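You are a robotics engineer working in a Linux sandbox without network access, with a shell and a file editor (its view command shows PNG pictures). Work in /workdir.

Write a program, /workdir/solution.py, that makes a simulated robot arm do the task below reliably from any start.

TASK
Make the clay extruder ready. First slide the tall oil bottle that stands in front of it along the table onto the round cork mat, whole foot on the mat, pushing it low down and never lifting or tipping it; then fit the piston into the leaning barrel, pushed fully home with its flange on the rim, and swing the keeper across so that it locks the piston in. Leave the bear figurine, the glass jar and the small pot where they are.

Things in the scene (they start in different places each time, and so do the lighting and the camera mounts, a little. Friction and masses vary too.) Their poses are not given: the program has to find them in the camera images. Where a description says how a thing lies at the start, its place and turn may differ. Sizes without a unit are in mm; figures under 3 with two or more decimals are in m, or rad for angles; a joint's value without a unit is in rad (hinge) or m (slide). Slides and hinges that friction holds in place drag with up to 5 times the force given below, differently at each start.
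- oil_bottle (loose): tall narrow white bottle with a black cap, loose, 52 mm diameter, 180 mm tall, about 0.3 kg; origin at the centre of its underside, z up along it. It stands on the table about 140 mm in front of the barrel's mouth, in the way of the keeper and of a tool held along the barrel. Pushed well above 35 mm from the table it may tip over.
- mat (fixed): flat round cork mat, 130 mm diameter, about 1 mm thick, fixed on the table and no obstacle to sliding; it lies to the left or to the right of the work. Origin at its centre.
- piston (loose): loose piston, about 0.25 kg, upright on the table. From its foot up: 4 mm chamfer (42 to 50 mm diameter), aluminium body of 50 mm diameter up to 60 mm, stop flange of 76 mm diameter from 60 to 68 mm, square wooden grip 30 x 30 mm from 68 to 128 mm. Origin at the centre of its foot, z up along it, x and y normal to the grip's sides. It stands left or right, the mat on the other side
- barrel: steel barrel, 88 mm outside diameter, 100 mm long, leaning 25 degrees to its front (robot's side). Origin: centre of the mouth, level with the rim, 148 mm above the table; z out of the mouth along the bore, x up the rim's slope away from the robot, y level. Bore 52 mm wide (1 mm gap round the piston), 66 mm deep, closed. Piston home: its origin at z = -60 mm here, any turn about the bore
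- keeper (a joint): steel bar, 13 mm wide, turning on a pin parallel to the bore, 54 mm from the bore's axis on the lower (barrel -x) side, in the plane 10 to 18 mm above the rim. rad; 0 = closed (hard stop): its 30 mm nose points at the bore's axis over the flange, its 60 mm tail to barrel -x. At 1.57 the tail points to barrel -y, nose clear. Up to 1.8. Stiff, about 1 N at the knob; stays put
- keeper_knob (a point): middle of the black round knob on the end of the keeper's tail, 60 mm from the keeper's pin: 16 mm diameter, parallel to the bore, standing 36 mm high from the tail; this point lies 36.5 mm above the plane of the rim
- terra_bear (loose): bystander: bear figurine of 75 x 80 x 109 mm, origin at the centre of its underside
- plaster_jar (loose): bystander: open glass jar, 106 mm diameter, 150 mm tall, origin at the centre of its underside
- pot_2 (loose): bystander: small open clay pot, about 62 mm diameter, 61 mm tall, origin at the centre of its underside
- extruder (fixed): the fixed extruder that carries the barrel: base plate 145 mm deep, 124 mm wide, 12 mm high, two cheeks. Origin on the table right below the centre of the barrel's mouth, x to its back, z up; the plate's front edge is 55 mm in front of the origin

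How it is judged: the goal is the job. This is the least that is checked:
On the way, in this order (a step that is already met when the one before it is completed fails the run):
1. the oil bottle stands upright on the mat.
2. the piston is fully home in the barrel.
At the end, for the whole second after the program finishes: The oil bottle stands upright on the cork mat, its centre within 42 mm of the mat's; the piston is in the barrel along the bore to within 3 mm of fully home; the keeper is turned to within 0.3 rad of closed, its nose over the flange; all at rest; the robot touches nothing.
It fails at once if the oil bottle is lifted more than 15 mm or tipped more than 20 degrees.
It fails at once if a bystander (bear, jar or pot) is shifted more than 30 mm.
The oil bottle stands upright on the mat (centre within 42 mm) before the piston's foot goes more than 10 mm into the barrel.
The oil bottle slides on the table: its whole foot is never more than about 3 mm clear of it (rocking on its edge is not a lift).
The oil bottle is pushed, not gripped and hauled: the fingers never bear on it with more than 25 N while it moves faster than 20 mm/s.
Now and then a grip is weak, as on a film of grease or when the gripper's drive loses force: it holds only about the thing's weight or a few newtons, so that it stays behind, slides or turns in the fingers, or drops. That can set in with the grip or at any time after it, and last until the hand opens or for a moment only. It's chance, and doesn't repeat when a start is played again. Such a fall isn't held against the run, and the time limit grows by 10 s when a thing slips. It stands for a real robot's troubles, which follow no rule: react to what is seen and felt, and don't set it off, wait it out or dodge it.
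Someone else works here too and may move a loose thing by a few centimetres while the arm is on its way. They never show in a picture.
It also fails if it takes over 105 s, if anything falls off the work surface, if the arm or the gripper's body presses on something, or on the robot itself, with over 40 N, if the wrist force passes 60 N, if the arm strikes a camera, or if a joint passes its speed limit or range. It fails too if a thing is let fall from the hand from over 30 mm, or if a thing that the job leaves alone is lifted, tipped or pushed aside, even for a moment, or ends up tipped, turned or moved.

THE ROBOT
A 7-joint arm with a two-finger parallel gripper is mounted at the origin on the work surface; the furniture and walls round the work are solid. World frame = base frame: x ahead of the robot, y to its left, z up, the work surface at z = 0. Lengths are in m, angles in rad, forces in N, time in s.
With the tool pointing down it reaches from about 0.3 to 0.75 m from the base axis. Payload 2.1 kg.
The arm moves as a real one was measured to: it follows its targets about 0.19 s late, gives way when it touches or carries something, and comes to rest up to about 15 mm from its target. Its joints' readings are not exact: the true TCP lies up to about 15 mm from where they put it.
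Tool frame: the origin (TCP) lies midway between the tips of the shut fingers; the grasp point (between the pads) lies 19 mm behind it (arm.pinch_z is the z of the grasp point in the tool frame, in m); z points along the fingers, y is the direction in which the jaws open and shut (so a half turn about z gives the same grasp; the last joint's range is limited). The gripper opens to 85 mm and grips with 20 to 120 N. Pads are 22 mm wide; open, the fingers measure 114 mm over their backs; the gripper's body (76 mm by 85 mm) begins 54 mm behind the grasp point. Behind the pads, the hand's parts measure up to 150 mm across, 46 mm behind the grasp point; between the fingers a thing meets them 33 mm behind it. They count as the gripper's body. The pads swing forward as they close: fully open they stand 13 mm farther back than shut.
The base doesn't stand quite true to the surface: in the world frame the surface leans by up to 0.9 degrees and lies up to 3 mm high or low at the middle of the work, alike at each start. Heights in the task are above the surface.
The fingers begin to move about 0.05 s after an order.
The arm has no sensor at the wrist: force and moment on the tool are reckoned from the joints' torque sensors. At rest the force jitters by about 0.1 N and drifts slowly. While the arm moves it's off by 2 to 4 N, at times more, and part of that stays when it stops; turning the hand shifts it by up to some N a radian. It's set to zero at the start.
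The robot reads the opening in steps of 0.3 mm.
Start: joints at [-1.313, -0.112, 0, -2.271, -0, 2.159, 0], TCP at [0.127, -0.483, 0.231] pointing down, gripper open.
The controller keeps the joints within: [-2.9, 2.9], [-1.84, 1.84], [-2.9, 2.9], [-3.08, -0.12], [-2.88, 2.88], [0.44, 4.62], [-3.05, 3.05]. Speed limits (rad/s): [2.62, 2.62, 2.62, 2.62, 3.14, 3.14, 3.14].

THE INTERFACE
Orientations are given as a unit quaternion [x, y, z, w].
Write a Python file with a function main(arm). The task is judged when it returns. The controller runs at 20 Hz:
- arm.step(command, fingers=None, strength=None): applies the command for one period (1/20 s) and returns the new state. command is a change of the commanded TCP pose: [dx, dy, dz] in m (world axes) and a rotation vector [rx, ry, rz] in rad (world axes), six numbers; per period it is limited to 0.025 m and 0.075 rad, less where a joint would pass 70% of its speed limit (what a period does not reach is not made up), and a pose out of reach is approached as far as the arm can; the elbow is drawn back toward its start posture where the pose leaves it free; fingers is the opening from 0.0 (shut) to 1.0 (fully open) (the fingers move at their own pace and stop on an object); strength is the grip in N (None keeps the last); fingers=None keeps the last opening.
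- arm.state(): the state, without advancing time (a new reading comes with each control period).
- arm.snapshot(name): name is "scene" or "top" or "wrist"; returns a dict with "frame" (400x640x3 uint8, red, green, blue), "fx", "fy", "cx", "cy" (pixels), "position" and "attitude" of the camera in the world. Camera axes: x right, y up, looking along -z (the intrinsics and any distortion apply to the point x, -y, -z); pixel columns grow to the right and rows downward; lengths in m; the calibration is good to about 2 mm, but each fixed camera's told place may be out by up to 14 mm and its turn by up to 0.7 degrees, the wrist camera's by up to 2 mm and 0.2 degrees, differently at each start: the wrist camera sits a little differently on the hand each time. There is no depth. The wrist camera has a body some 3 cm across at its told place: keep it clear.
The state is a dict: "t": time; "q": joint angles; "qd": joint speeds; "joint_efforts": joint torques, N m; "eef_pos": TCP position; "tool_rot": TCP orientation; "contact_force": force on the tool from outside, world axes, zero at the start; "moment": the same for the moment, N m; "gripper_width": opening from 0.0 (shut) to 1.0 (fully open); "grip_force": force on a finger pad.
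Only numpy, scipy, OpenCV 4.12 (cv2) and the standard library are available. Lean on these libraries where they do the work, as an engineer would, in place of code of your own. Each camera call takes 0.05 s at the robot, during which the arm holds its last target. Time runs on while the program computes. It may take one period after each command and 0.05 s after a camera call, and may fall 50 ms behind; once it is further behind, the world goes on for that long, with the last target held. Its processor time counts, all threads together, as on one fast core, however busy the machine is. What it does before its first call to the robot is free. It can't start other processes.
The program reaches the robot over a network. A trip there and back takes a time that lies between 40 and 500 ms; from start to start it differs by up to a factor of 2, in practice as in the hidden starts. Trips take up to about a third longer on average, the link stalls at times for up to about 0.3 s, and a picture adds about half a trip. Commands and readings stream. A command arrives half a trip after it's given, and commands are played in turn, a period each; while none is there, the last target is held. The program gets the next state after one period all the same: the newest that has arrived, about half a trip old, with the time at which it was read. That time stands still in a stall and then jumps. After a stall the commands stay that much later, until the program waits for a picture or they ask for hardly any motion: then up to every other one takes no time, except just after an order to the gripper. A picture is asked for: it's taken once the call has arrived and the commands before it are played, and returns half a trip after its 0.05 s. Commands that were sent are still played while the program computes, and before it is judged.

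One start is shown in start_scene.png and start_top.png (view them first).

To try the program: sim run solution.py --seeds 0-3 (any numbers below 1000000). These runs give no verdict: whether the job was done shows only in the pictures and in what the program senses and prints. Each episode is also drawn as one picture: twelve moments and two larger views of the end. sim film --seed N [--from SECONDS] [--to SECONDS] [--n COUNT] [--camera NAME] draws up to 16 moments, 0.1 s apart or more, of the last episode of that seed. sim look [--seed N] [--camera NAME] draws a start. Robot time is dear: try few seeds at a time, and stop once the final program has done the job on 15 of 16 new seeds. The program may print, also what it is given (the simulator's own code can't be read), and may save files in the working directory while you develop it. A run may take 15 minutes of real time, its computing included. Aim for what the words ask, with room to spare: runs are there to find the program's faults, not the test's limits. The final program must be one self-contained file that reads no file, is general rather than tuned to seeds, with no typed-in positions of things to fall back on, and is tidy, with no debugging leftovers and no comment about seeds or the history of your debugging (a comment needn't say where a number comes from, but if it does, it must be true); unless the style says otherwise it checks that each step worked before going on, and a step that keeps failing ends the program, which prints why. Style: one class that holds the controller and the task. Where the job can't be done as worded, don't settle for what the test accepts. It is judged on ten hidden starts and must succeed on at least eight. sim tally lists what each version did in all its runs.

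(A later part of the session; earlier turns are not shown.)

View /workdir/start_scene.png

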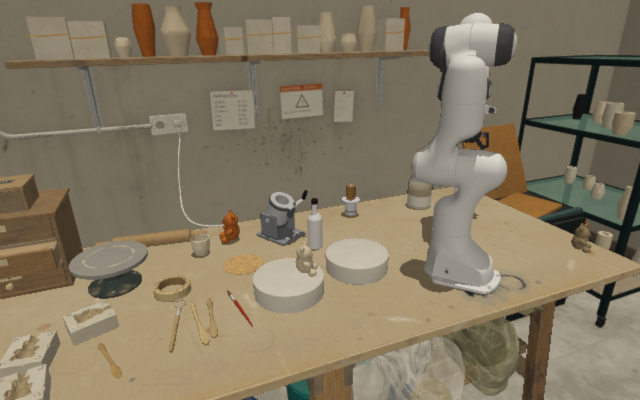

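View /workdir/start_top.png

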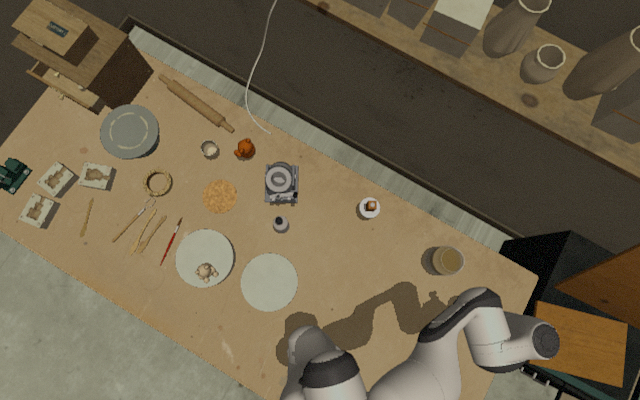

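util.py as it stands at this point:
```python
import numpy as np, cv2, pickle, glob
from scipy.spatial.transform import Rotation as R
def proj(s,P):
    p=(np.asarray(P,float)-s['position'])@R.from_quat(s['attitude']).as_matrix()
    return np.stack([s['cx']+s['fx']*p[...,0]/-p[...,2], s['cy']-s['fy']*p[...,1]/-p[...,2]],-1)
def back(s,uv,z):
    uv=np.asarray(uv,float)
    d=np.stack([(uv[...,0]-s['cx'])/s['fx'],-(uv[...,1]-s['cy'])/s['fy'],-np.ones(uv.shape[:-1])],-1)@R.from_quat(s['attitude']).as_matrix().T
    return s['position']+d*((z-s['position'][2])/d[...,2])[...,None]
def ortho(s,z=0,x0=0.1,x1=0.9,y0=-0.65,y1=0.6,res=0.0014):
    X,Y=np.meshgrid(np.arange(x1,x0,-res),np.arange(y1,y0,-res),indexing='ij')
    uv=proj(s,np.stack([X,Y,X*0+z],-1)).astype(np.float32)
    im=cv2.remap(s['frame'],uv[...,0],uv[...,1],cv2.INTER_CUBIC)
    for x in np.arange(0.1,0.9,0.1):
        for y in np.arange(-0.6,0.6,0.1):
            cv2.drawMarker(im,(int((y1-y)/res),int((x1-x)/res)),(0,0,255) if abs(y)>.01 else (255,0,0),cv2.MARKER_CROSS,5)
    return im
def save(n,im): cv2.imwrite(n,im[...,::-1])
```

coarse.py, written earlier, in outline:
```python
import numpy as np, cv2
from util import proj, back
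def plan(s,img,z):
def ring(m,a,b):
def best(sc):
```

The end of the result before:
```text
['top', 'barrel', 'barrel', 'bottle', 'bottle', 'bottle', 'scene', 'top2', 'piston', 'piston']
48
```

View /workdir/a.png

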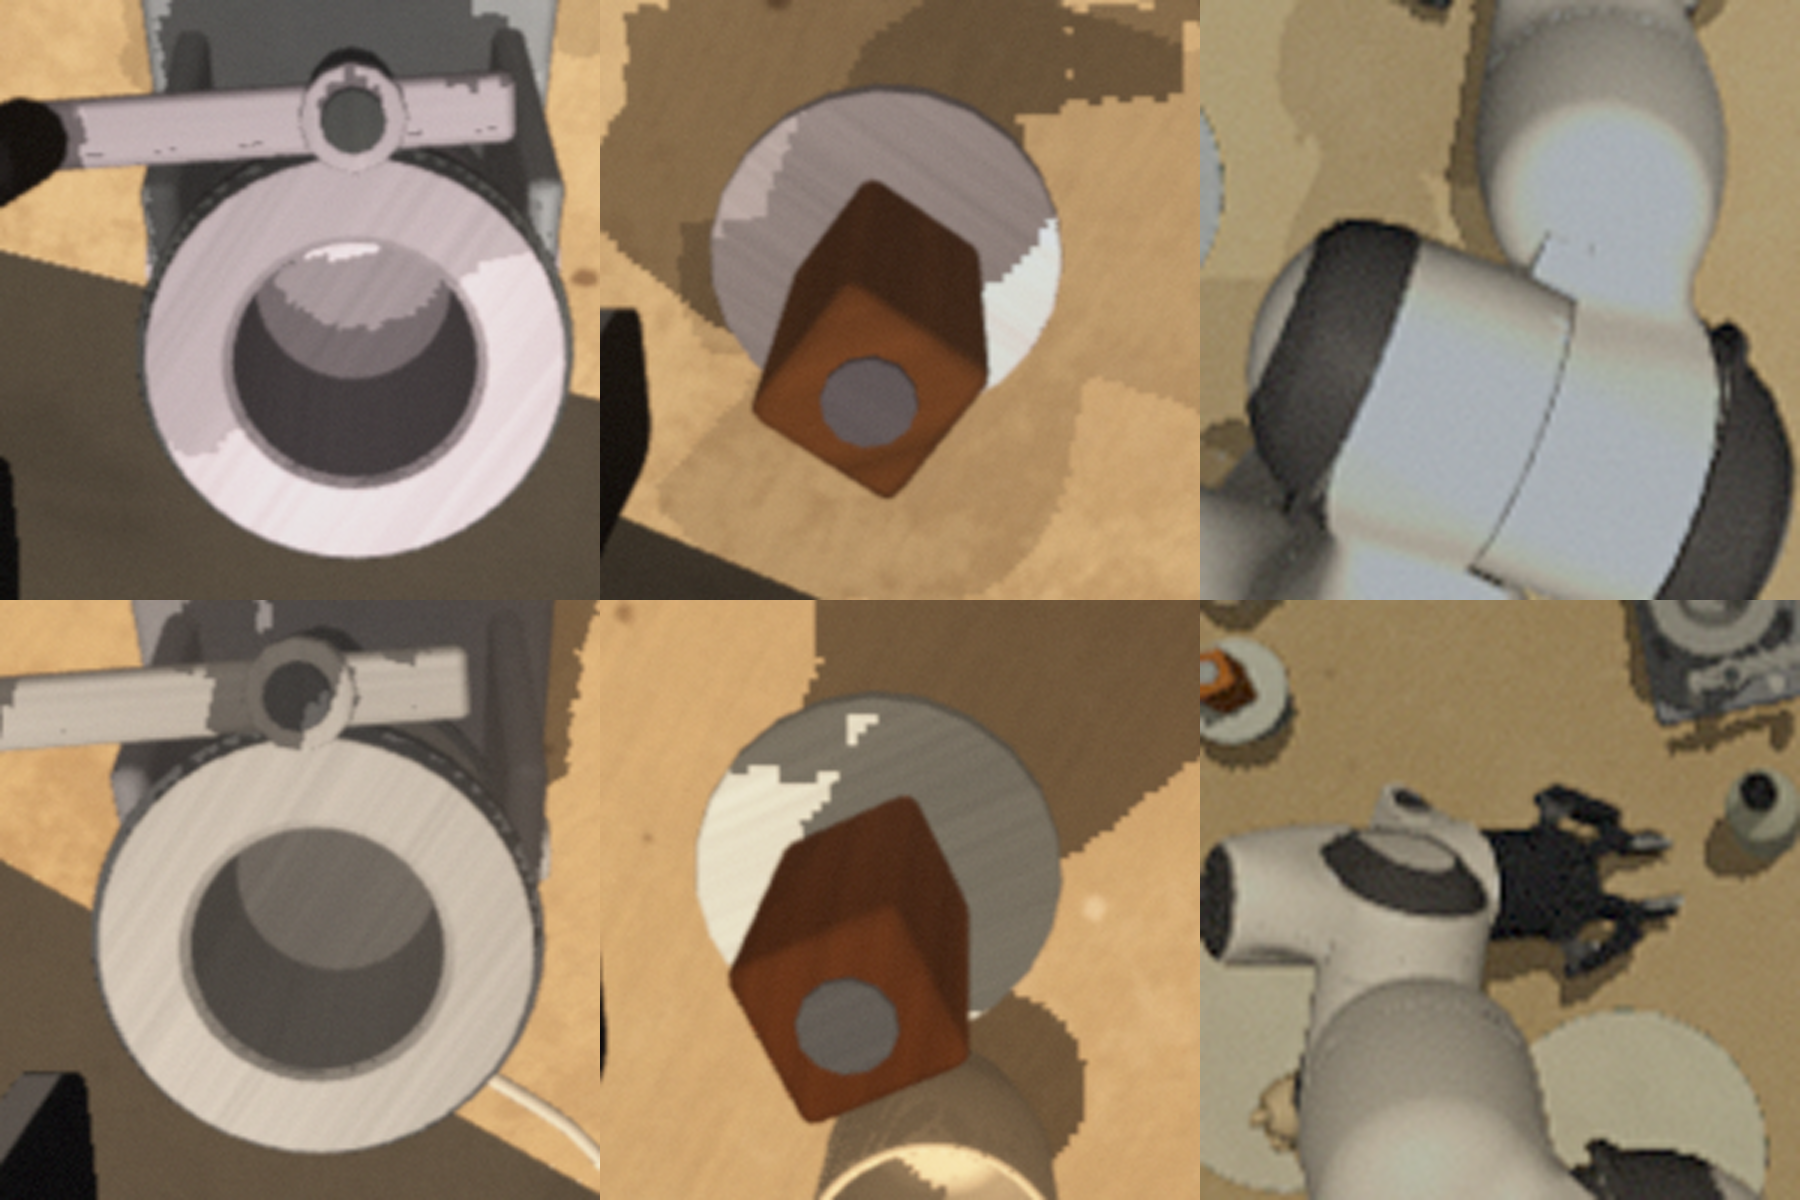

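```bash
cd /workdir; cat > stats.py <<'E'
from util import *; from coarse import *
D=[pickle.load(open(f,'rb'))['top'] for f in sorted(glob.glob('data/p0_*'))]
s=dict(D[0]); s['position']=np.mean([d['position'] for d in D],0); s['attitude']=R.from_quat([d['attitude'] for d in D]).mean().as_quat()
np.set_printoptions(precision=3,suppress=True); ims=[];L=[]
for k in range(10,58):
    s['frame']=cv2.imread(f'looks/top_{k}.png')[...,::-1].copy(); o=coarse(s); xy,_,y=o['ext']
    E=lambda p:R.from_euler('z',-y).apply(np.r_[p-xy,0])[:2]
    print(k,xy,'%.2f'%y,'b',E(o['bottle'][0]),'m',E(o['mat'][0]),'p',E(o['piston'][0]),np.array([v[1] for v in o.values()]))
    im=s['frame'].copy()
    for n,z in (('mat',0),('piston',.068),('ext',.148),('bottle',.18)): cv2.circle(im,tuple(proj(s,np.r_[o[n][0],z]).astype(int).tolist()),2,(0,0,255),-1)
    ims.append(im[125:305,165:475]);L.append(o)
pickle.dump(L,open('data/layouts.pkl','wb'))
save('a.png',np.vstack([np.hstack(ims[i:i+6]) for i in range(0,48,6)]))
E
python3 stats.py
```

View /workdir/a.png

```text
10 [0.57  0.164] -0.13 b [-0.142 -0.009] m [-0.054 -0.402] p [-0.089  0.277] [0.989 0.812 0.895 0.94 ]
11 [ 0.544 -0.018] -0.26 b [-0.145  0.009] m [-0.042 -0.253] p [-0.106  0.257] [0.98  0.847 0.902 0.986]
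12 [0.634 0.168] -0.17 b [-0.141 -0.007] m [-0.1   -0.458] p [-0.115  0.158] [0.989 0.758 0.914 0.965]
13 [0.652 0.138] -0.09 b [-0.148  0.013] m [-0.097  0.24 ] p [-0.147 -0.549] [0.978 0.735 0.901 0.937]
14 [0.566 0.122] 0.13 b [-0.137  0.002] m [-0.195 -0.349] p [-0.055  0.257] [0.977 0.808 0.931 0.978]
15 [0.576 0.002] -0.31 b [-0.137 -0.012] m [-0.133  0.363] p [-0.071 -0.408] [0.971 0.812 0.925 0.914]
16 [0.668 0.098] -0.09 b [-0.137 -0.012] m [-0.173  0.262] p [-0.244 -0.286] [0.99  0.862 0.94  0.954]
17 [0.58  0.082] -0.09 b [-0.146 -0.009] m [-0.059 -0.379] p [-0.062  0.344] [0.97  0.692 0.921 0.971]
18 [0.564 0.102] -0.26 b [-0.132 -0.   ] m [-0.009 -0.352] p [-0.102  0.271] [0.991 0.797 0.922 0.983]
19 [0.6   0.142] -0.17 b [-0.141  0.008] m [-0.12   0.231] p [-0.172 -0.349] [0.989 0.764 0.893 0.897]
20 [0.64  0.134] 0.00 b [-0.144 -0.014] m [-0.092  0.254] p [-0.262 -0.328] [0.974 0.752 0.95  0.978]
21 [0.614 0.06 ] -0.22 b [-0.138  0.01 ] m [-0.126  0.31 ] p [-0.182 -0.278] [0.984 0.742 0.917 0.913]
22 [ 0.556 -0.044] 0.00 b [-0.14   0.006] m [-0.14  -0.212] p [-0.026  0.296] [0.994 0.786 0.901 0.985]
23 [0.626 0.156] -0.17 b [-0.138  0.01 ] m [-0.098 -0.436] p [-0.111  0.295] [0.989 0.799 0.907 0.955]
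24 [0.566 0.108] 0.00 b [-0.14   0.006] m [-0.096 -0.352] p [-0.046  0.17 ] [0.976 0.77  0.922 0.978]
25 [0.612 0.026] -0.09 b [-0.146 -0.009] m [-0.11   0.342] p [-0.07  -0.189] [0.981 0.746 0.927 0.864]
26 [0.642 0.15 ] 0.09 b [-0.139  0.   ] m [-0.224 -0.354] p [-0.026  0.167] [0.989 0.813 0.933 0.956]
27 [0.596 0.17 ] -0.09 b [-0.135  0.008] m [-0.108 -0.393] p [-0.074  0.178] [0.991 0.83  0.913 0.966]
28 [0.628 0.098] -0.13 b [-0.147 -0.003] m [-0.161  0.289] p [-0.184 -0.254] [0.983 0.823 0.933 0.966]
29 [0.58  0.124] -0.13 b [-0.145 -0.015] m [-0.081 -0.368] p [-0.118  0.329] [0.985 0.8   0.929 0.982]
30 [0.574 0.054] 0.00 b [-0.136  0.006] m [-0.096 -0.29 ] p [-0.07   0.256] [0.988 0.827 0.949 0.966]
31 [0.65  0.118] 0.00 b [-0.136 -0.018] m [-0.134 -0.354] p [-0.088  0.278] [0.99  0.798 0.946 0.937]
32 [0.622 0.094] -0.09 b [-0.138  0.012] m [-0.093  0.281] p [-0.144 -0.394] [0.981 0.865 0.94  0.977]
33 [0.636 0.1  ] -0.22 b [-0.138 -0.004] m [-0.158  0.233] p [-0.164 -0.389] [0.985 0.85  0.926 0.966]
34 [0.568 0.12 ] 0.09 b [-0.142  0.01 ] m [0.002 0.277] p [-0.159 -0.376] [0.972 0.658 0.921 0.851]
35 [0.618 0.086] 0.17 b [-0.148 -0.01 ] m [-0.229 -0.272] p [0.027 0.316] [0.988 0.799 0.931 0.818]
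36 [0.598 0.15 ] -0.09 b [-0.137  0.002] m [-0.091  0.187] p [-0.207 -0.434] [0.991 0.786 0.915 0.898]
37 [0.564 0.09 ] 0.00 b [-0.14  -0.008] m [-0.104 -0.364] p [-0.046  0.142] [0.986 0.777 0.923 0.986]
38 [0.594 0.006] -0.09 b [-0.133 -0.014] m [-0.069  0.355] p [-0.255 -0.364] [0.974 0.88  0.917 0.876]
39 [ 0.582 -0.002] -0.09 b [-0.139  0.008] m [-0.067 -0.293] p [-0.057  0.421] [0.985 0.819 0.924 0.985]
40 [0.608 0.006] -0.35 b [-0.138  0.011] m [-0.118 -0.313] p [-0.114  0.331] [0.978 0.809 0.923 0.964]
41 [0.546 0.174] 0.13 b [-0.136 -0.004] m [-0.144 -0.423] p [-0.02   0.289] [0.986 0.783 0.896 0.938]
42 [0.596 0.148] 0.00 b [-0.144  0.012] m [-0.144 -0.384] p [-0.1    0.182] [0.988 0.654 0.953 0.948]
43 [0.628 0.126] 0.13 b [-0.142 -0.009] m [-0.061  0.254] p [-0.285 -0.406] [0.981 0.892 0.929 0.981]
44 [0.618 0.05 ] 0.17 b [-0.145  0.005] m [-0.206 -0.26 ] p [0.064 0.235] [0.984 0.796 0.9   0.983]
45 [0.594 0.19 ] 0.13 b [-0.141  0.002] m [-0.06   0.204] p [-0.286 -0.394] [0.985 0.809 0.932 0.953]
46 [0.634 0.086] 0.00 b [-0.134 -0.016] m [-0.156 -0.34 ] p [-0.1    0.212] [0.98  0.848 0.935 0.97 ]
47 [0.572 0.058] -0.17 b [-0.135 -0.006] m [-0.086  0.279] p [-0.036 -0.303] [0.975 0.825 0.924 0.989]
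48 [ 0.564 -0.022] 0.13 b [-0.138  0.01 ] m [0.005 0.379] p [-0.137 -0.274] [0.988 0.853 0.887 0.99 ]
49 [0.604 0.09 ] 0.00 b [-0.138 -0.012] m [-0.15  -0.362] p [-0.016  0.2  ] [0.991 0.81  0.958 0.976]
50 [0.606 0.052] 0.17 b [-0.145  0.005] m [-0.211 -0.286] p [-0.015  0.409] [0.987 0.817 0.884 0.988]
51 [0.602 0.094] -0.17 b [-0.138 -0.012] m [-0.054 -0.363] p [-0.123  0.224] [0.979 0.842 0.938 0.986]
52 [0.562 0.038] -0.22 b [-0.138  0.01 ] m [-0.031 -0.322] p [-0.158  0.371] [0.988 0.79  0.93  0.991]
53 [0.614 0.054] 0.17 b [-0.147  0.01 ] m [0.015 0.306] p [-0.191 -0.289] [0.976 0.81  0.92  0.985]
54 [0.644 0.134] 0.00 b [-0.146 -0.004] m [-0.174 -0.402] p [-0.01  0.2 ] [0.988 0.723 0.955 0.92 ]
55 [0.556 0.198] 0.00 b [-0.14   0.004] m [-0.046 -0.474] p [-0.066  0.134] [0.979 0.835 0.943 0.964]
56 [0.584 0.064] 0.13 b [-0.139 -0.002] m [-0.013  0.312] p [-0.245 -0.238] [0.988 0.805 0.912 0.985]
57 [ 0.546 -0.032] -0.17 b [-0.139 -0.008] m [-0.082  0.373] p [-0.052 -0.304] [0.985 0.6   0.911 0.983]
```

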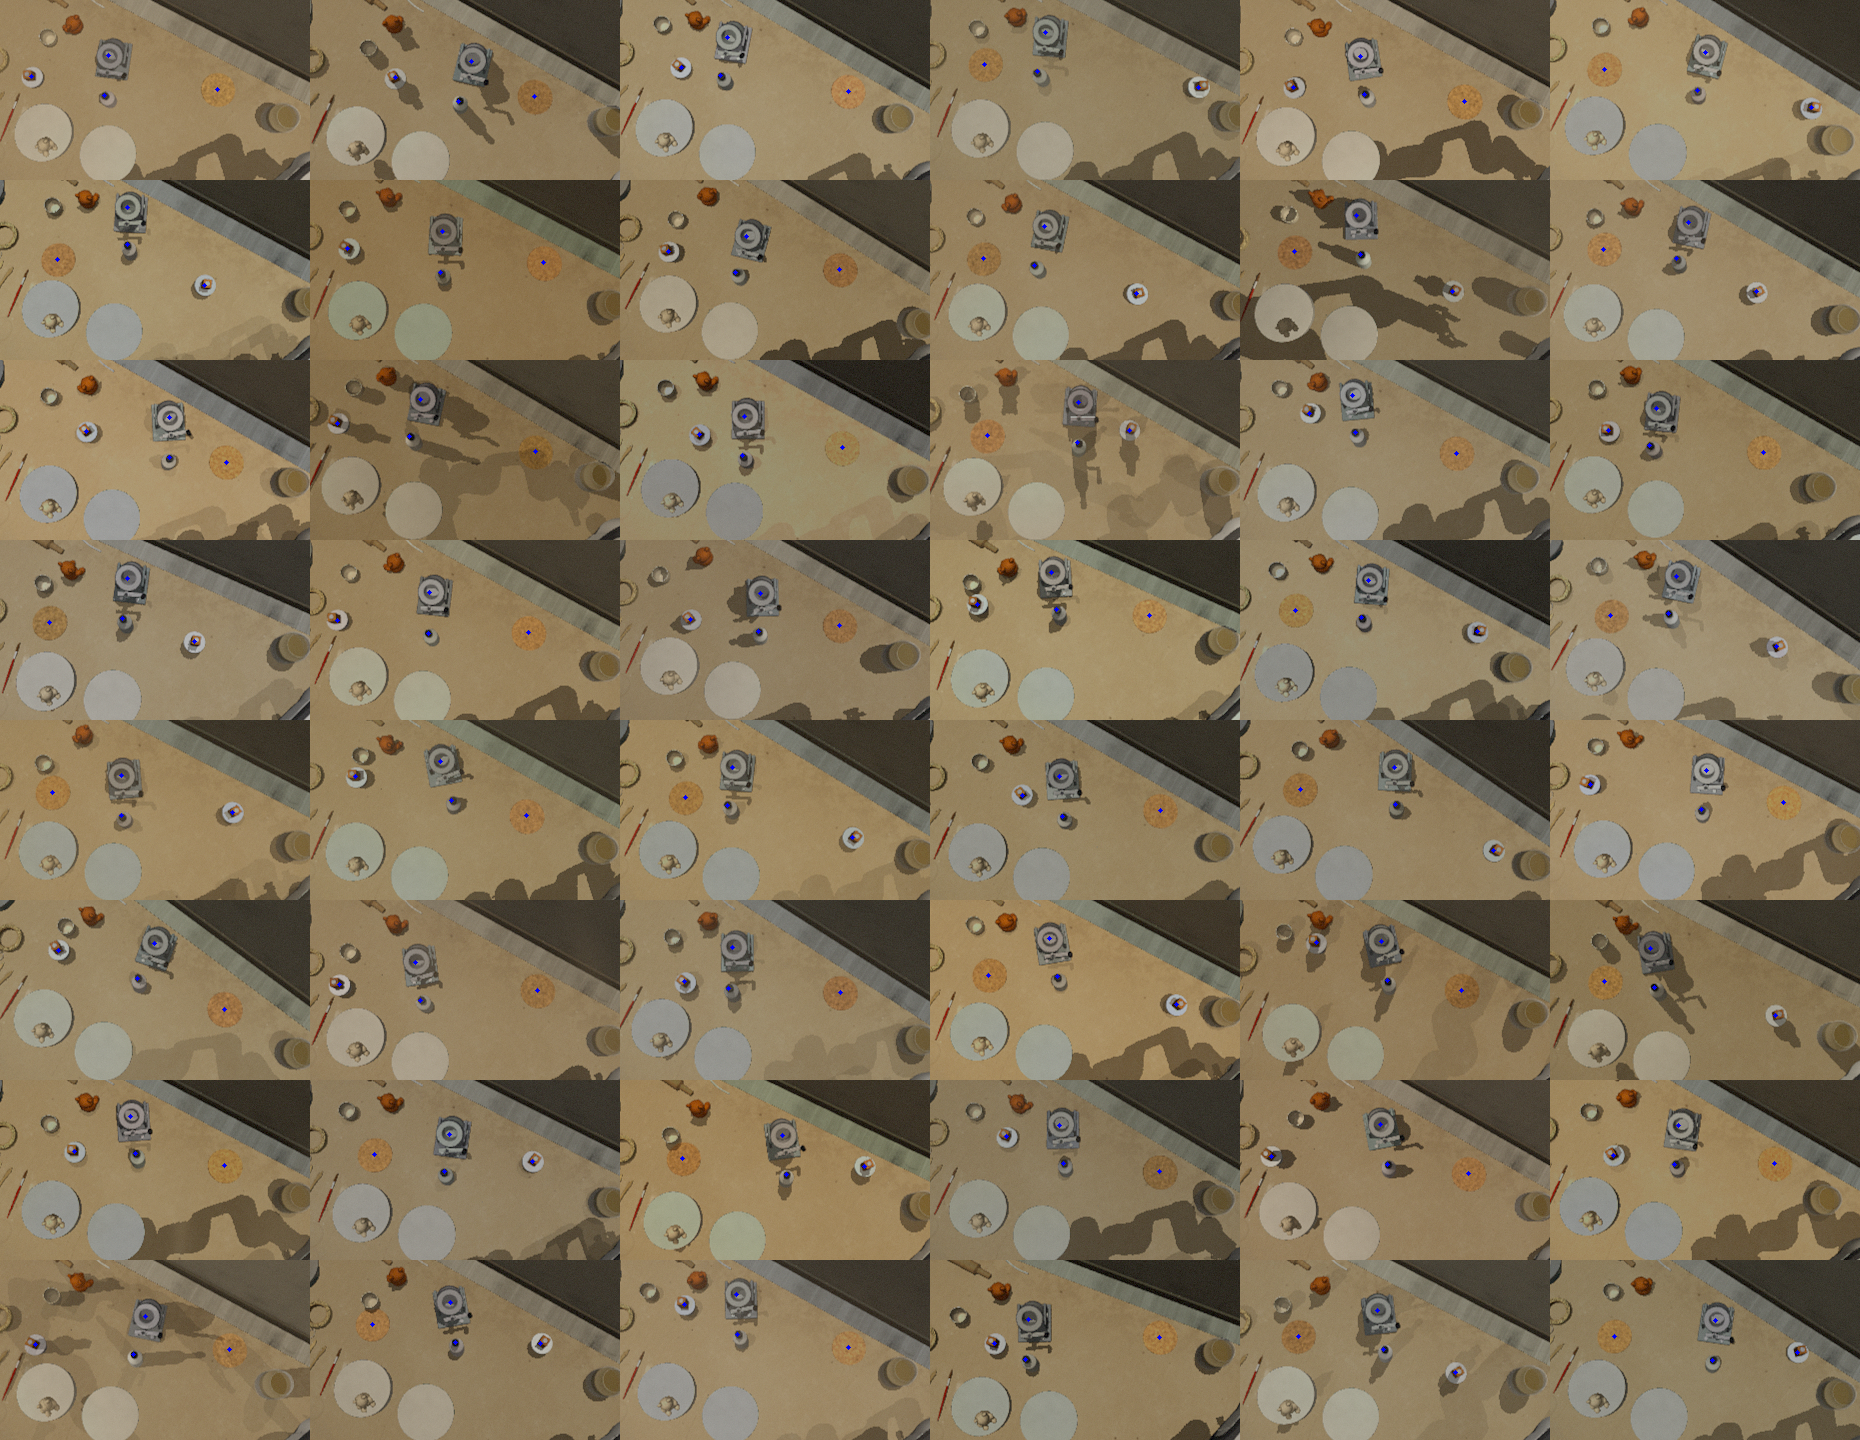

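```bash
cd /workdir; cat > part_head.py <<'E'
"""Make the clay extruder ready: push the oil bottle onto the mat, fit the piston, close the keeper.

The top camera gives the rough layout. Whatever is touched is measured again with the wrist
camera, relative to the hand, by fitting the outline of its known shape to the picture.
Poses are 4x4 matrices; units are m, rad, N and s.
"""
import itertools

import cv2
import numpy as np
from scipy.ndimage import binary_fill_holes
from scipy.optimize import least_squares
from scipy.spatial import cKDTree
from scipy.spatial.transform import Rotation

cv2.setNumThreads(1)


def pose(xyz=(0, 0, 0), rotvec=(0, 0, 0)):
    T = np.eye(4)
    T[:3, :3] = Rotation.from_rotvec(rotvec).as_matrix()
    T[:3, 3] = xyz
    return T


def quat_pose(xyz, quat):
    return pose(xyz, Rotation.from_quat(quat).as_rotvec())


def shift(x=0.0, y=0.0, z=0.0):
    return pose((x, y, z))


def turn(axis, angle):
    return pose(rotvec=np.eye(3)["xyz".index(axis)] * angle)


def apply(T, points):
    return np.asarray(points, float) @ T[:3, :3].T + T[:3, 3]


def difference(A, B):
    """Translation and rotation vector, in world axes, that lead from pose B to pose A."""
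    return np.r_[A[:3, 3] - B[:3, 3], Rotation.from_matrix(A[:3, :3] @ B[:3, :3].T).as_rotvec()]


def displaced(T, change):
    """The pose that lies `change` (as from `difference`) away from T."""
    moved = pose(T[:3, 3] + change[:3], change[3:])
    moved[:3, :3] = moved[:3, :3] @ T[:3, :3]
    return moved


def heading(T):
    return np.arctan2(T[1, 0], T[0, 0])


def cylinder(radius, *heights, count=48):
    a = np.linspace(0, 2 * np.pi, count, endpoint=False)
    return np.vstack([np.c_[radius * np.cos(a), radius * np.sin(a), np.full(count, z)] for z in heights])


def box(xs, ys, zs, rounding=0.0):
    """Corners of a box; `rounding` is the radius of its edges."""
    inner = [(low + rounding, high - rounding) for low, high in (xs, ys, zs)]
    ball = np.array([d for d in itertools.product((-1, 0, 1), repeat=3) if any(d)], float)
    ball *= rounding / np.linalg.norm(ball, axis=1, keepdims=True)
    return (np.array(list(itertools.product(*inner)))[:, None] + ball).reshape(-1, 3)


inverse = np.linalg.inv
norm = np.linalg.norm

E
cat > part_vis.py <<'E'
    # ---------------------------------------------------------------- vision

    @staticmethod
    def develop(shot):
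        """Add the camera's pose and the cues, each high inside the things that it stands for.

        The ratio of red to blue tells metal, table and wood apart, in light and in shadow alike.
        """
        rgb = cv2.GaussianBlur(shot["frame"].astype(np.float32), (0, 0), 0.7) + 4
        red, blue = np.log(rgb[..., 0]), np.log(rgb[..., 2])
        shot.update(camera=quat_pose(shot["position"], shot["attitude"]), warm=red - blue, grey=blue - red,
                    steel=blue - 0.5 * red, dark=-0.5 * red)
        return shot

    @staticmethod
    def project(shot, points):
        p = (points - shot["camera"][:3, 3]) @ shot["camera"][:3, :3]
        depth = np.maximum(-p[..., 2], 0.005)
        return np.stack([shot["cx"] + shot["fx"] * p[..., 0] / depth,
                         shot["cy"] - shot["fy"] * p[..., 1] / depth], -1)

    @staticmethod
    def sample(image, uv):
        """Values at pixel positions (rows x columns x 2); NaN outside the picture."""
        return cv2.remap(image, uv.astype(np.float32), None, cv2.INTER_LINEAR, borderValue=np.nan)

    def outline(self, shot, T, solid, covers, spacing):
        """Points of a convex solid on its visible outline at pose T, and the outward normals in the picture."""
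        uv = self.project(shot, apply(T, solid))
        hull = cv2.convexHull(uv.astype(np.float32), returnPoints=False).ravel()
        hull = np.r_[hull, hull[0]]
        sides = np.diff(uv[hull], axis=0)
        along = np.r_[0, np.cumsum(norm(sides, axis=1))]
        stations = np.linspace(0, along[-1], int(np.clip(along[-1] / spacing, 12, 300)), endpoint=False)
        points = np.stack([np.interp(stations, along, solid[hull, k]) for k in range(3)], -1)
        sides = sides[np.searchsorted(along, stations, side="right") - 1]
        normals = np.c_[sides[:, 1], -sides[:, 0]] / norm(sides, axis=1, keepdims=True)
        uv = self.project(shot, apply(T, points))
        seen = np.all((uv > 3) & (uv < np.array(shot["frame"].shape[1::-1]) - 4), axis=1)
        for cover in covers:
            polygon = cv2.convexHull(self.project(shot, cover).astype(np.float32))
            seen &= np.array([cv2.pointPolygonTest(polygon, tuple(p), True) < -3 for p in uv.tolist()])
        return points[seen], normals[seen]

    def outlines(self, shot, T, model, covers=(), spacing=4):
        """(cue, points, normals) for each part of a model; `covers` are solids in the world that hide it."""
        parts = [(cue, *self.outline(shot, T, solid, [*covers, *(apply(T, c) for c in own)], spacing))
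                 for cue, solid, own in model]
        return [part for part in parts if len(part[1])]

    def contrast(self, shot, T, model, offsets, covers=()):
        """How well the model's outline matches edges in the picture (0 to 1), for each offset from T."""
        scores = [np.zeros((len(offsets), 1))]
        for cue, points, normals in self.outlines(shot, T, model, covers, spacing=8):
            uv = self.project(shot, apply(T, points) + offsets[:, None])
            step = self.sample(shot[cue], uv - 3 * normals) - self.sample(shot[cue], uv + 3 * normals)
            scores.append(np.clip(np.nan_to_num(step) / 0.2, -1, 1))
        return np.hstack(scores).mean(axis=1)

    def search(self, shot, T, model, reach, covers=()):
        """Slide the model over the table, up to `reach` from T, to where it matches best."""
        pitch = 3 * norm(T[:3, 3] - shot["camera"][:3, 3]) / shot["fx"]
        steps = np.arange(-reach, reach + pitch, pitch)
        offsets = np.array(list(itertools.product(steps, steps, [0])))
        return pose(offsets[np.argmax(self.contrast(shot, T, model, offsets, covers))]) @ T

    def fit(self, shot, T, model, freedom, covers=(), widths=(8, 5, 3, 2)):
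        """Draw the model onto the picture's edges. Returns its pose and the share of the outline that matches.

        `freedom` is how far the pose may be off, along and about the model's own axes.
        """
        x, share = np.zeros(6), 0.0

        def placed(x):
            return T @ pose(x[:3] * freedom[:3], x[3:] * freedom[3:])

        for width in widths:
            found, total = [], 0
            across = np.arange(-width - 1, width + 1.1, 0.25)
            for cue, points, normals in self.outlines(shot, placed(x), model, covers):
                uv = self.project(shot, apply(placed(x), points))
                profile = self.sample(shot[cue], uv[:, None] + across[:, None] * normals[:, None])
                step = np.nan_to_num(profile[:, :-8] - profile[:, 8:])
                edge = uv + across[4 + np.argmax(step, axis=1), None] * normals
                found.append(np.c_[points, normals, edge][step.max(axis=1) > 0.06])
                total += len(points)
            if sum(map(len, found)) < 15:
                return T, 0.0
            points, normals, edges = np.hsplit(np.vstack(found), [3, 5])

            def misfit(x):
                return np.r_[np.sum((self.project(shot, apply(placed(x), points)) - edges) * normals, axis=1), x]

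            result = least_squares(misfit, x, loss="cauchy", f_scale=0.25 * width, max_nfev=8)
            x, share = result.x, np.sum(np.abs(result.fun[:-6]) < 1.5) / total
        return placed(x), share

E
cat > t_vis.py <<'E'
exec(open('part_head.py').read()+'class V:\n'+open('part_vis.py').read())
import pickle,glob,time
np.set_printoptions(precision=2,suppress=True,linewidth=160)
v=V()
LEAN=np.radians(25)
MOUTH=shift(z=.148)@turn('y',-LEAN)
def draw(s,T,model,im,covers=()):
    for cue,p,n in v.outlines(s,T,model,covers):
        for u in v.project(s,apply(T,p)): cv2.circle(im,tuple(((u+.5)*2-.5).round().astype(int).tolist()),1,(0,255,0),-1)
def barrel(r,rb=.027):
    body=cylinder(.05,0,-.1); cheeks=apply(inverse(MOUTH),box((-.015,.09),(-.064,.064),(0,.11)))
    return [('steel',cylinder(r,0),[]),('dark',cylinder(rb,0),[]),('grey',apply(inverse(MOUTH),box((-.055,.09),(-.062,.062),(0,.012),.002)),[body,cheeks])]
GRIP=box((-.015,.015),(-.015,.015),(.066,.128),.002)
PIST=[('grey',cylinder(.038,.0605,.0675),[GRIP]),('grey',cylinder(.008,.129),[]),('warm',GRIP,[])]
BOT=[('grey',np.vstack([cylinder(.024,0),cylinder(.026,.003,.115)]),[cylinder(.02,.12,.18)])]
MAT=[('warm',cylinder(.065,.001),[])]
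if __name__=='__main__':
  ims=[]
  for f in sorted(glob.glob('data/p1_*')):
    d=pickle.load(open(f,'rb'));o=d['o']; print(f,{k:x[0]*1e3 for k,x in o.items()},o['ext'][2])
    for s in d['shots']:
        v.develop(s); im=cv2.resize(s['frame'],None,fx=2,fy=2);t=time.time()
        if s['tag']=='barrel':
            m=barrel(.043);T=v.search(s,shift(*o['ext'][0])@turn('z',o['ext'][2])@MOUTH,m[:2],.04)
            T,q=v.fit(s,T,m,[.01,.01,.01,.02,.02,.05]);print(time.time()-t)
            for r in (.0425,.043,.0435,.044):
                m=barrel(r);T1,q=v.fit(s,T,m[::2],[.01,.01,.01,.02,.02,.05],widths=(3,2,2));T2,q=v.fit(s,T1,m[:1],[.01,.01,.01,0,0,0],widths=(2,2)); print(r,T1[:3,3]*1e3,T2[:3,3]*1e3,np.degrees(difference(T1@inverse(MOUTH),np.eye(4))[3:]),q)
            m=barrel(.043)
        elif s['tag']=='bottle':
            m=BOT;T=v.search(s,shift(*o['bottle'][0]),m,.06);T,q=v.fit(s,T,m,[.01,.01,.01,.01,.01,0]);print('bottle',T[:3,3]*1e3,T[:3,2],q,time.time()-t)
            T1=v.search(s,shift(*o['mat'][0]),MAT,.04);T1,q=v.fit(s,T1,MAT,[.02,.02,.005,0,0,0]);print('  mat',T1[:3,3]*1e3,q)
        elif s['tag']=='piston':
            m=PIST;T=v.search(s,shift(*o['piston'][0]),m[:2],.06)
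            T=max((T@turn('z',a) for a in np.radians(np.arange(-45,45,5))),key=lambda T:v.contrast(s,T,m[2:],np.zeros((1,3)))[0])
            T,q=v.fit(s,T,m,[.01,.01,.01,.01,.01,.2]);print('piston',T[:3,3]*1e3,np.degrees(difference(T,np.eye(4))[3:]),q,time.time()-t)
        elif s['tag']=='top2':
            H=quat_pose(s['state']['eef_pos'],s['state']['tool_rot'])
            print(v.project(s,apply(H,[[0,0,0],[.062,.062,-.2],[-.062,.062,-.2],[0,.088,-.2]])));continue
        else: continue
        draw(s,T,m,im);ims.append(im[:700,300:1000])
  cv2.imwrite('a.png',np.vstack([np.hstack([ims[i] for i in r]) for r in ((1,3,6),(8,11,13))])[...,::-1])
E
python3 t_vis.py
```

View /workdir/a.png

```text
data/p1_-5.pkl {'mat': array([544., 374.]), 'piston': array([ 462., -180.]), 'ext': array([578.,  -6.]), 'bottle': array([444.,  18.])} -0.17453292519943295
0.028429746627807617
0.0425 [593.54  -9.16 167.67] [593.37  -9.1  167.85] [-1.63 -4.33 -9.45] 0.9659090909090909
0.043 [595.67  -9.49 165.64] [595.42  -9.44 165.89] [-1.47 -3.81 -9.32] 0.9659090909090909
0.0435 [597.64  -9.84 163.81] [597.56  -9.83 163.88] [-1.34 -3.29 -9.43] 0.9659090909090909
0.044 [599.7  -10.22 161.82] [599.61 -10.2  161.92] [-1.08 -2.79 -9.22] 0.9659090909090909
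0.033919572830200195
0.0425 [594.59  -8.87 165.07] [594.46  -8.84 165.19] [-1.42 -4.12 -9.11] 0.9629629629629629
0.043 [596.33  -9.17 163.45] [596.3   -9.14 163.48] [-1.25 -3.63 -9.1 ] 0.9629629629629629
0.0435 [597.97  -9.41 161.92] [597.96  -9.41 161.97] [-1.16 -3.17 -9.14] 0.9439252336448598
0.044 [599.91  -9.75 160.19] [599.79  -9.73 160.3 ] [-0.96 -2.62 -9.12] 0.9629629629629629
bottle [464.09   6.04 -10.73] [-0.03  0.    1.  ] 0.8809523809523809 0.015059471130371094
  mat [554.63 364.2   -5.98] 0.9821428571428571
bottle [461.43  10.51  -5.57] [-0.04  0.    1.  ] 1.0 0.021416187286376953
  mat [504. 334.   0.] 0.0
bottle [461.04  11.4   -3.65] [-0.04  0.    1.  ] 0.946969696969697 0.0356903076171875
  mat [504. 334.   0.] 0.0
[[331.73 227.02]
 [386.48 249.15]
 [362.48 242.88]
 [374.04 254.38]]
piston [ 487.13 -198.28    4.18] [ -0.49  -2.   -32.36] 0.8666666666666667 0.022528409957885742
piston [ 487.39 -195.38    4.03] [ -0.27  -1.98 -33.41] 0.852760736196319 0.028692245483398438
data/p1_104.pkl {'mat': array([ 462., -250.]), 'piston': array([556., 452.]), 'ext': array([600., 104.]), 'bottle': array([458.,  74.])} 0.2181661564992912
0.025180339813232422
0.0425 [613.1   83.47 170.49] [612.92  83.45 170.68] [-1.47 -4.5  12.45] 0.9666666666666667
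0.043 [615.14  83.65 168.57] [615.06  83.64 168.66] [-1.37 -3.98 12.5 ] 0.9666666666666667
0.0435 [617.11  83.8  166.68] [616.99  83.78 166.83] [-1.23 -3.46 12.54] 0.9666666666666667
0.044 [619.09  83.98 164.84] [619.06  83.96 164.87] [-1.12 -2.93 12.6 ] 0.9666666666666667
0.02870464324951172
0.0425 [614.25  84.16 168.32] [614.15  84.13 168.41] [-0.22 -4.23 12.71] 0.9279279279279279
0.043 [615.92  84.3  166.76] [615.85  84.3  166.83] [-0.27 -3.78 12.68] 0.918918918918919
0.0435 [617.64  84.44 165.18] [617.58  84.42 165.25] [-0.39 -3.3  12.7 ] 0.9369369369369369
0.044 [619.31  84.6  163.62] [619.3   84.58 163.65] [-0.51 -2.82 12.7 ] 0.9369369369369369
bottle [487.54  56.67  -3.48] [-0.02 -0.    1.  ] 1.0 0.01384115219116211
  mat [ 495.02 -266.83    5.06] 1.0
bottle [486.1   59.24  -0.56] [-0.02 -0.01  1.  ] 1.0 0.021019697189331055
  mat [ 422. -290.    0.] 0.0
bottle [484.87  60.38   1.36] [-0.02 -0.    1.  ] 1.0 0.0318143367767334
  mat [ 422. -290.    0.] 0.0
[[287.4  213.73]
 [227.11 204.49]
 [247.79 193.34]
 [235.58 191.49]]
piston [584.35 435.2   12.7 ] [-0.14 -2.53 21.63] 0.8925619834710744 0.025639057159423828
piston [582.65 436.1   12.19] [-0.15 -2.49 23.93] 0.8470588235294118 0.028880834579467773
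```

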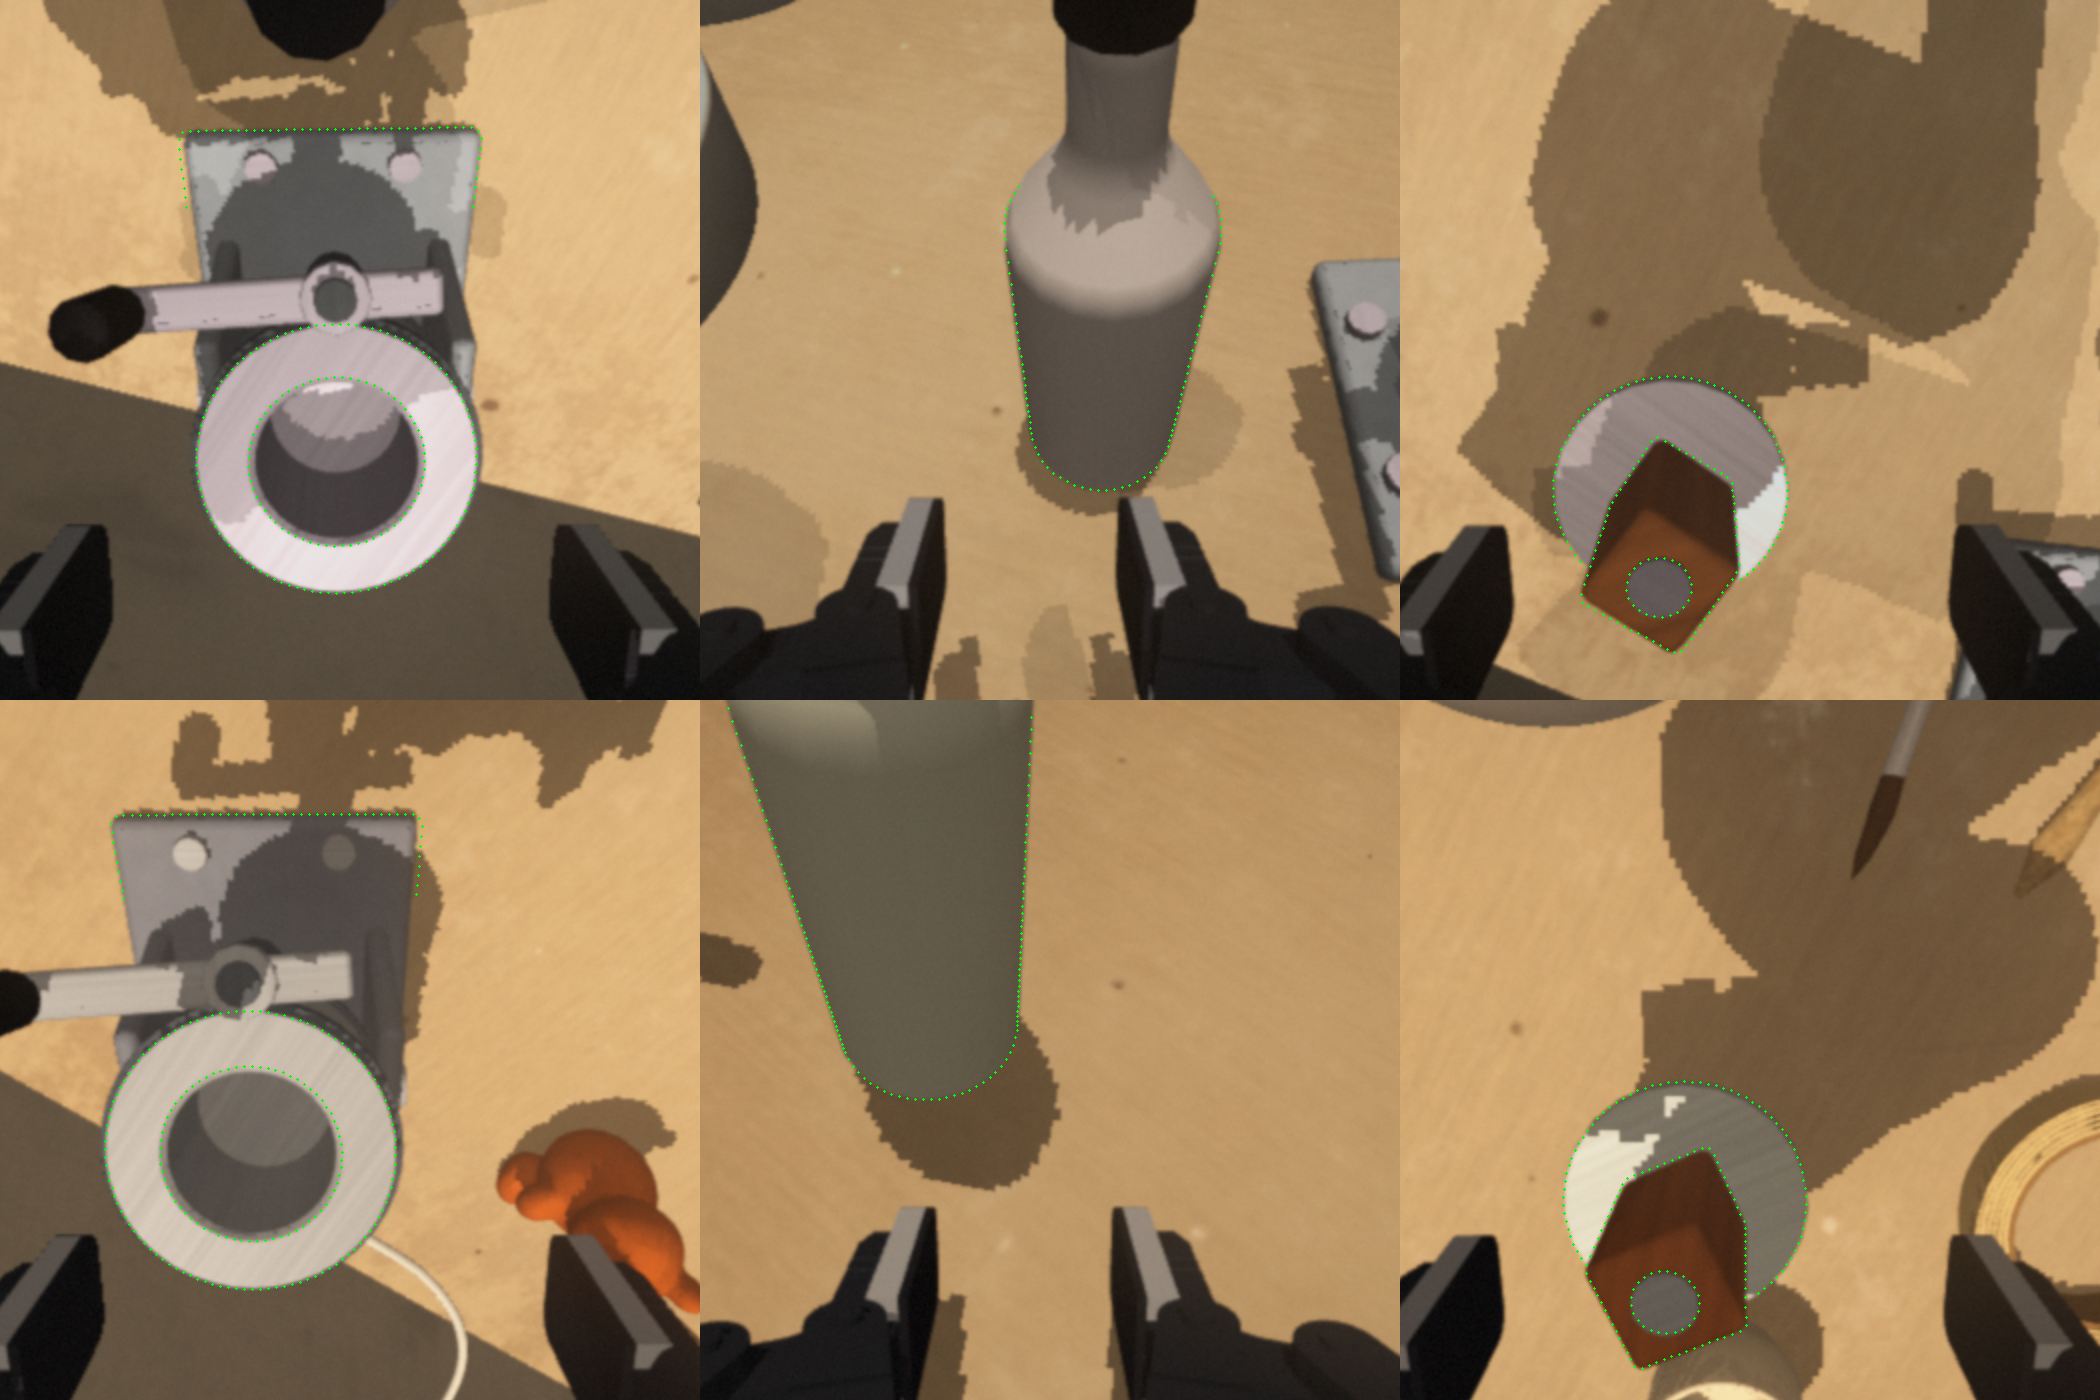

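```bash
cd /workdir; python3 - <<'E'
s=open('part_vis.py').read()
s=s.replace('''shot["attitude"]), warm=red - blue, grey=blue - red,
                    steel=''','''shot["attitude"]), rgb=rgb,
                    warm=red - blue, grey=blue - red, steel=''')
s=s.replace("borderValue=np.nan)","borderValue=(np.nan,) * 3)")
s=s.replace('''    def fit(self''','''    def edges(self, shot, cue, uv, normals, width):
        """The strongest edge within `width` pixels of each point, and whether there is one."""
        def profile(image, middle, across):
            return self.sample(image, middle[:, None] + across[:, None] * normals[:, None])

        across = np.arange(-width - 1, width + 1.1, 0.5)
        values = profile(shot[cue], uv, across)
        step = np.nan_to_num(values[:, :-4] - values[:, 4:])
        rough = uv + across[2 + np.argmax(step, axis=1), None] * normals
        # Logarithmic cues draw an edge toward its darker side, so it is centred in plain colour.
        across = np.arange(-2.5, 2.6, 0.5)
        rgb = profile(shot["rgb"], rough, across)
        red, blue = rgb[..., 0], rgb[..., 2]
        plain = blue if cue in ("steel", "dark") else red * blue[:, :1] - blue * red[:, :1]
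        slope = np.nan_to_num(np.diff(plain, axis=1)) * (1 if cue in ("grey", "dark") else -1)
        weight = np.maximum(slope, 1e-3) ** 3
        centre = weight @ (across[1:] - 0.25) / weight.sum(axis=1)
        return rough + centre[:, None] * normals, step.max(axis=1) > 0.06

    def fit(self''')
a=s.index("            across = np.arange(-width - 1, width + 1.1, 0.25)");b=s.index("                total += len")
s=s[:a]+'''            for cue, points, normals in self.outlines(shot, placed(x), model, covers):
                edges, clear = self.edges(shot, cue, self.project(shot, apply(placed(x), points)), normals, width)
                found.append(np.c_[points, normals, edges][clear])
'''+s[b:]
open('part_vis.py','w').write(s)
E
sed -i 's/for r in (.0425,.043,.0435,.044)/for r in (.043,.0435,.044,.0445)/' t_vis.py; python3 t_vis.py
cat > t_dist.py <<'E'
from t_vis import *
D=[pickle.load(open(f,'rb')) for f in sorted(glob.glob('data/p1_*'))]
for s,a,b in ((D[0]['shots'][9],(5,254),(150,318)),(D[0]['shots'][1],(5,147),(635,301)),(D[1]['shots'][3],(5,213),(290,6)),(D[1]['shots'][1],(5,105),(520,381))):
    v.develop(s);a=np.array(a,float);b=np.array(b,float);u=np.linspace(0,1,240);P=a+u[:,None]*(b-a);t=(b-a)/norm(b-a);n=np.array([-t[1],t[0]])
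    n=n if s['rgb'][tuple((P[10]+8*n)[::-1].astype(int))][0]<s['rgb'][tuple((P[10]-8*n)[::-1].astype(int))][0] else -n
    s['steel']=-s['dark']
    e,ok=v.edges(s,'steel',P,np.tile(n,(240,1)),6);r=(e-P)@n
    print(np.median(r.reshape(20,-1),1))
E
python3 t_dist.py
```

```text
data/p1_-5.pkl {'mat': array([544., 374.]), 'piston': array([ 462., -180.]), 'ext': array([578.,  -6.]), 'bottle': array([444.,  18.])} -0.17453292519943295
0.023608922958374023
0.043 [596.79  -9.75 164.38] [596.68  -9.73 164.49] [-1.26 -3.4  -8.92] 0.9655172413793104
0.0435 [598.87 -10.13 162.38] [598.78 -10.11 162.47] [-1.07 -2.87 -8.88] 0.9655172413793104
0.044 [600.95 -10.51 160.37] [600.87 -10.5  160.47] [-0.76 -2.35 -8.8 ] 0.9655172413793104
0.0445 [602.99 -10.86 158.42] [602.95 -10.86 158.47] [-0.69 -1.81 -8.79] 0.9655172413793104
0.026865005493164062
0.043 [597.13  -9.31 162.58] [597.06  -9.29 162.65] [-1.13 -3.32 -8.93] 0.9626168224299065
0.0435 [598.89  -9.6  160.95] [598.84  -9.59 161.  ] [-0.96 -2.84 -8.91] 0.9532710280373832
0.044 [600.63  -9.9  159.33] [600.6   -9.9  159.37] [-0.78 -2.36 -8.88] 0.9439252336448598
0.0445 [602.37 -10.19 157.72] [602.34 -10.19 157.76] [-0.62 -1.86 -8.86] 0.9439252336448598
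bottle [463.76   5.44  -8.83] [-0.04  0.    1.  ] 0.8809523809523809 0.013300180435180664
  mat [553.62 360.57  -3.02] 1.0
bottle [461.34   9.95  -4.57] [-0.04 -0.01  1.  ] 1.0 0.02191925048828125
  mat [504. 334.   0.] 0.0
bottle [461.    10.96  -2.72] [-0.04  0.    1.  ] 0.9166666666666666 0.0341792106628418
  mat [504. 334.   0.] 0.0
[[331.73 227.02]
 [386.48 249.15]
 [362.48 242.88]
 [374.04 254.38]]
piston [ 487.28 -198.21    2.71] [ -0.37  -1.9  -37.72] 1.0 0.02049994468688965
piston [ 487.22 -195.31    3.44] [ -0.24  -1.81 -36.98] 0.9814814814814815 0.026447772979736328
data/p1_104.pkl {'mat': array([ 462., -250.]), 'piston': array([556., 452.]), 'ext': array([600., 104.]), 'bottle': array([458.,  74.])} 0.2181661564992912
0.021907567977905273
0.043 [616.17  83.74 167.39] [616.09  83.73 167.48] [-1.33 -3.46 12.26] 0.9666666666666667
0.0435 [618.21  83.93 165.47] [618.17  83.92 165.51] [-1.21 -2.93 12.29] 0.9666666666666667
0.044 [620.24  84.1  163.54] [620.21  84.09 163.59] [-1.06 -2.39 12.33] 0.9666666666666667
0.0445 [622.25  84.27 161.65] [622.25  84.26 161.67] [-0.95 -1.84 12.37] 0.9666666666666667
0.027339458465576172
0.043 [616.54  84.31 166.04] [616.49  84.3  166.1 ] [-0.37 -3.35 12.73] 0.954954954954955
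0.0435 [618.27  84.48 164.43] [618.24  84.47 164.48] [-0.51 -2.89 12.67] 0.954954954954955
0.044 [620.01  84.67 162.82] [619.98  84.67 162.86] [-0.92 -2.42 12.57] 0.954954954954955
0.0445 [621.69  84.8  161.28] [621.67  84.8  161.31] [-0.81 -1.92 12.58] 0.954954954954955
bottle [487.43  57.53  -1.15] [-0.03  0.    1.  ] 1.0 0.012135028839111328
  mat [ 494.84 -264.9     6.49] 1.0
bottle [486.04  59.6    0.2 ] [-0.03  0.    1.  ] 1.0 0.01741194725036621
  mat [ 422. -290.    0.] 0.0
bottle [484.33  61.56   3.66] [-0.02 -0.01  1.  ] 1.0 0.027865171432495117
  mat [ 422. -290.    0.] 0.0
[[287.4  213.73]
 [227.11 204.49]
 [247.79 193.34]
 [235.58 191.49]]
piston [584.49 435.36  11.91] [-0.11 -2.49 25.16] 1.0 0.02012324333190918
piston [582.19 436.34  12.62] [-0.01 -2.31 25.18] 0.9881656804733728 0.026491641998291016
[-2.31 -2.43 -2.57 -2.73 -2.83 -2.99 -3.19 -3.29 -3.44 -3.7  -3.77 -3.96 -4.1  -4.24 -4.51 -4.66 -4.89 -5.02 -5.71  1.61]
[-2.51 -2.39 -2.45 -2.25 -2.09 -1.95 -1.78 -1.67 -3.33 -4.17 -3.48 -0.81 -0.75 -0.46 -0.42 -0.41 -0.39 -0.14  0.02  0.17]
[-5.98  2.3   1.5  -0.68 -1.78 -4.98  2.89  0.31 -4.17 -3.87 -3.57 -0.46 -2.29 -2.74 -2.56 -2.27 -2.02 -1.55 -1.48 -1.38]
[-1.24 -1.18 -1.04 -1.03 -0.95 -0.88 -0.72 -0.7   0.26  1.46 -1.02  2.76 -0.29 -0.16 -0.08 -0.02 -0.55  1.38  2.23  0.61]
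```

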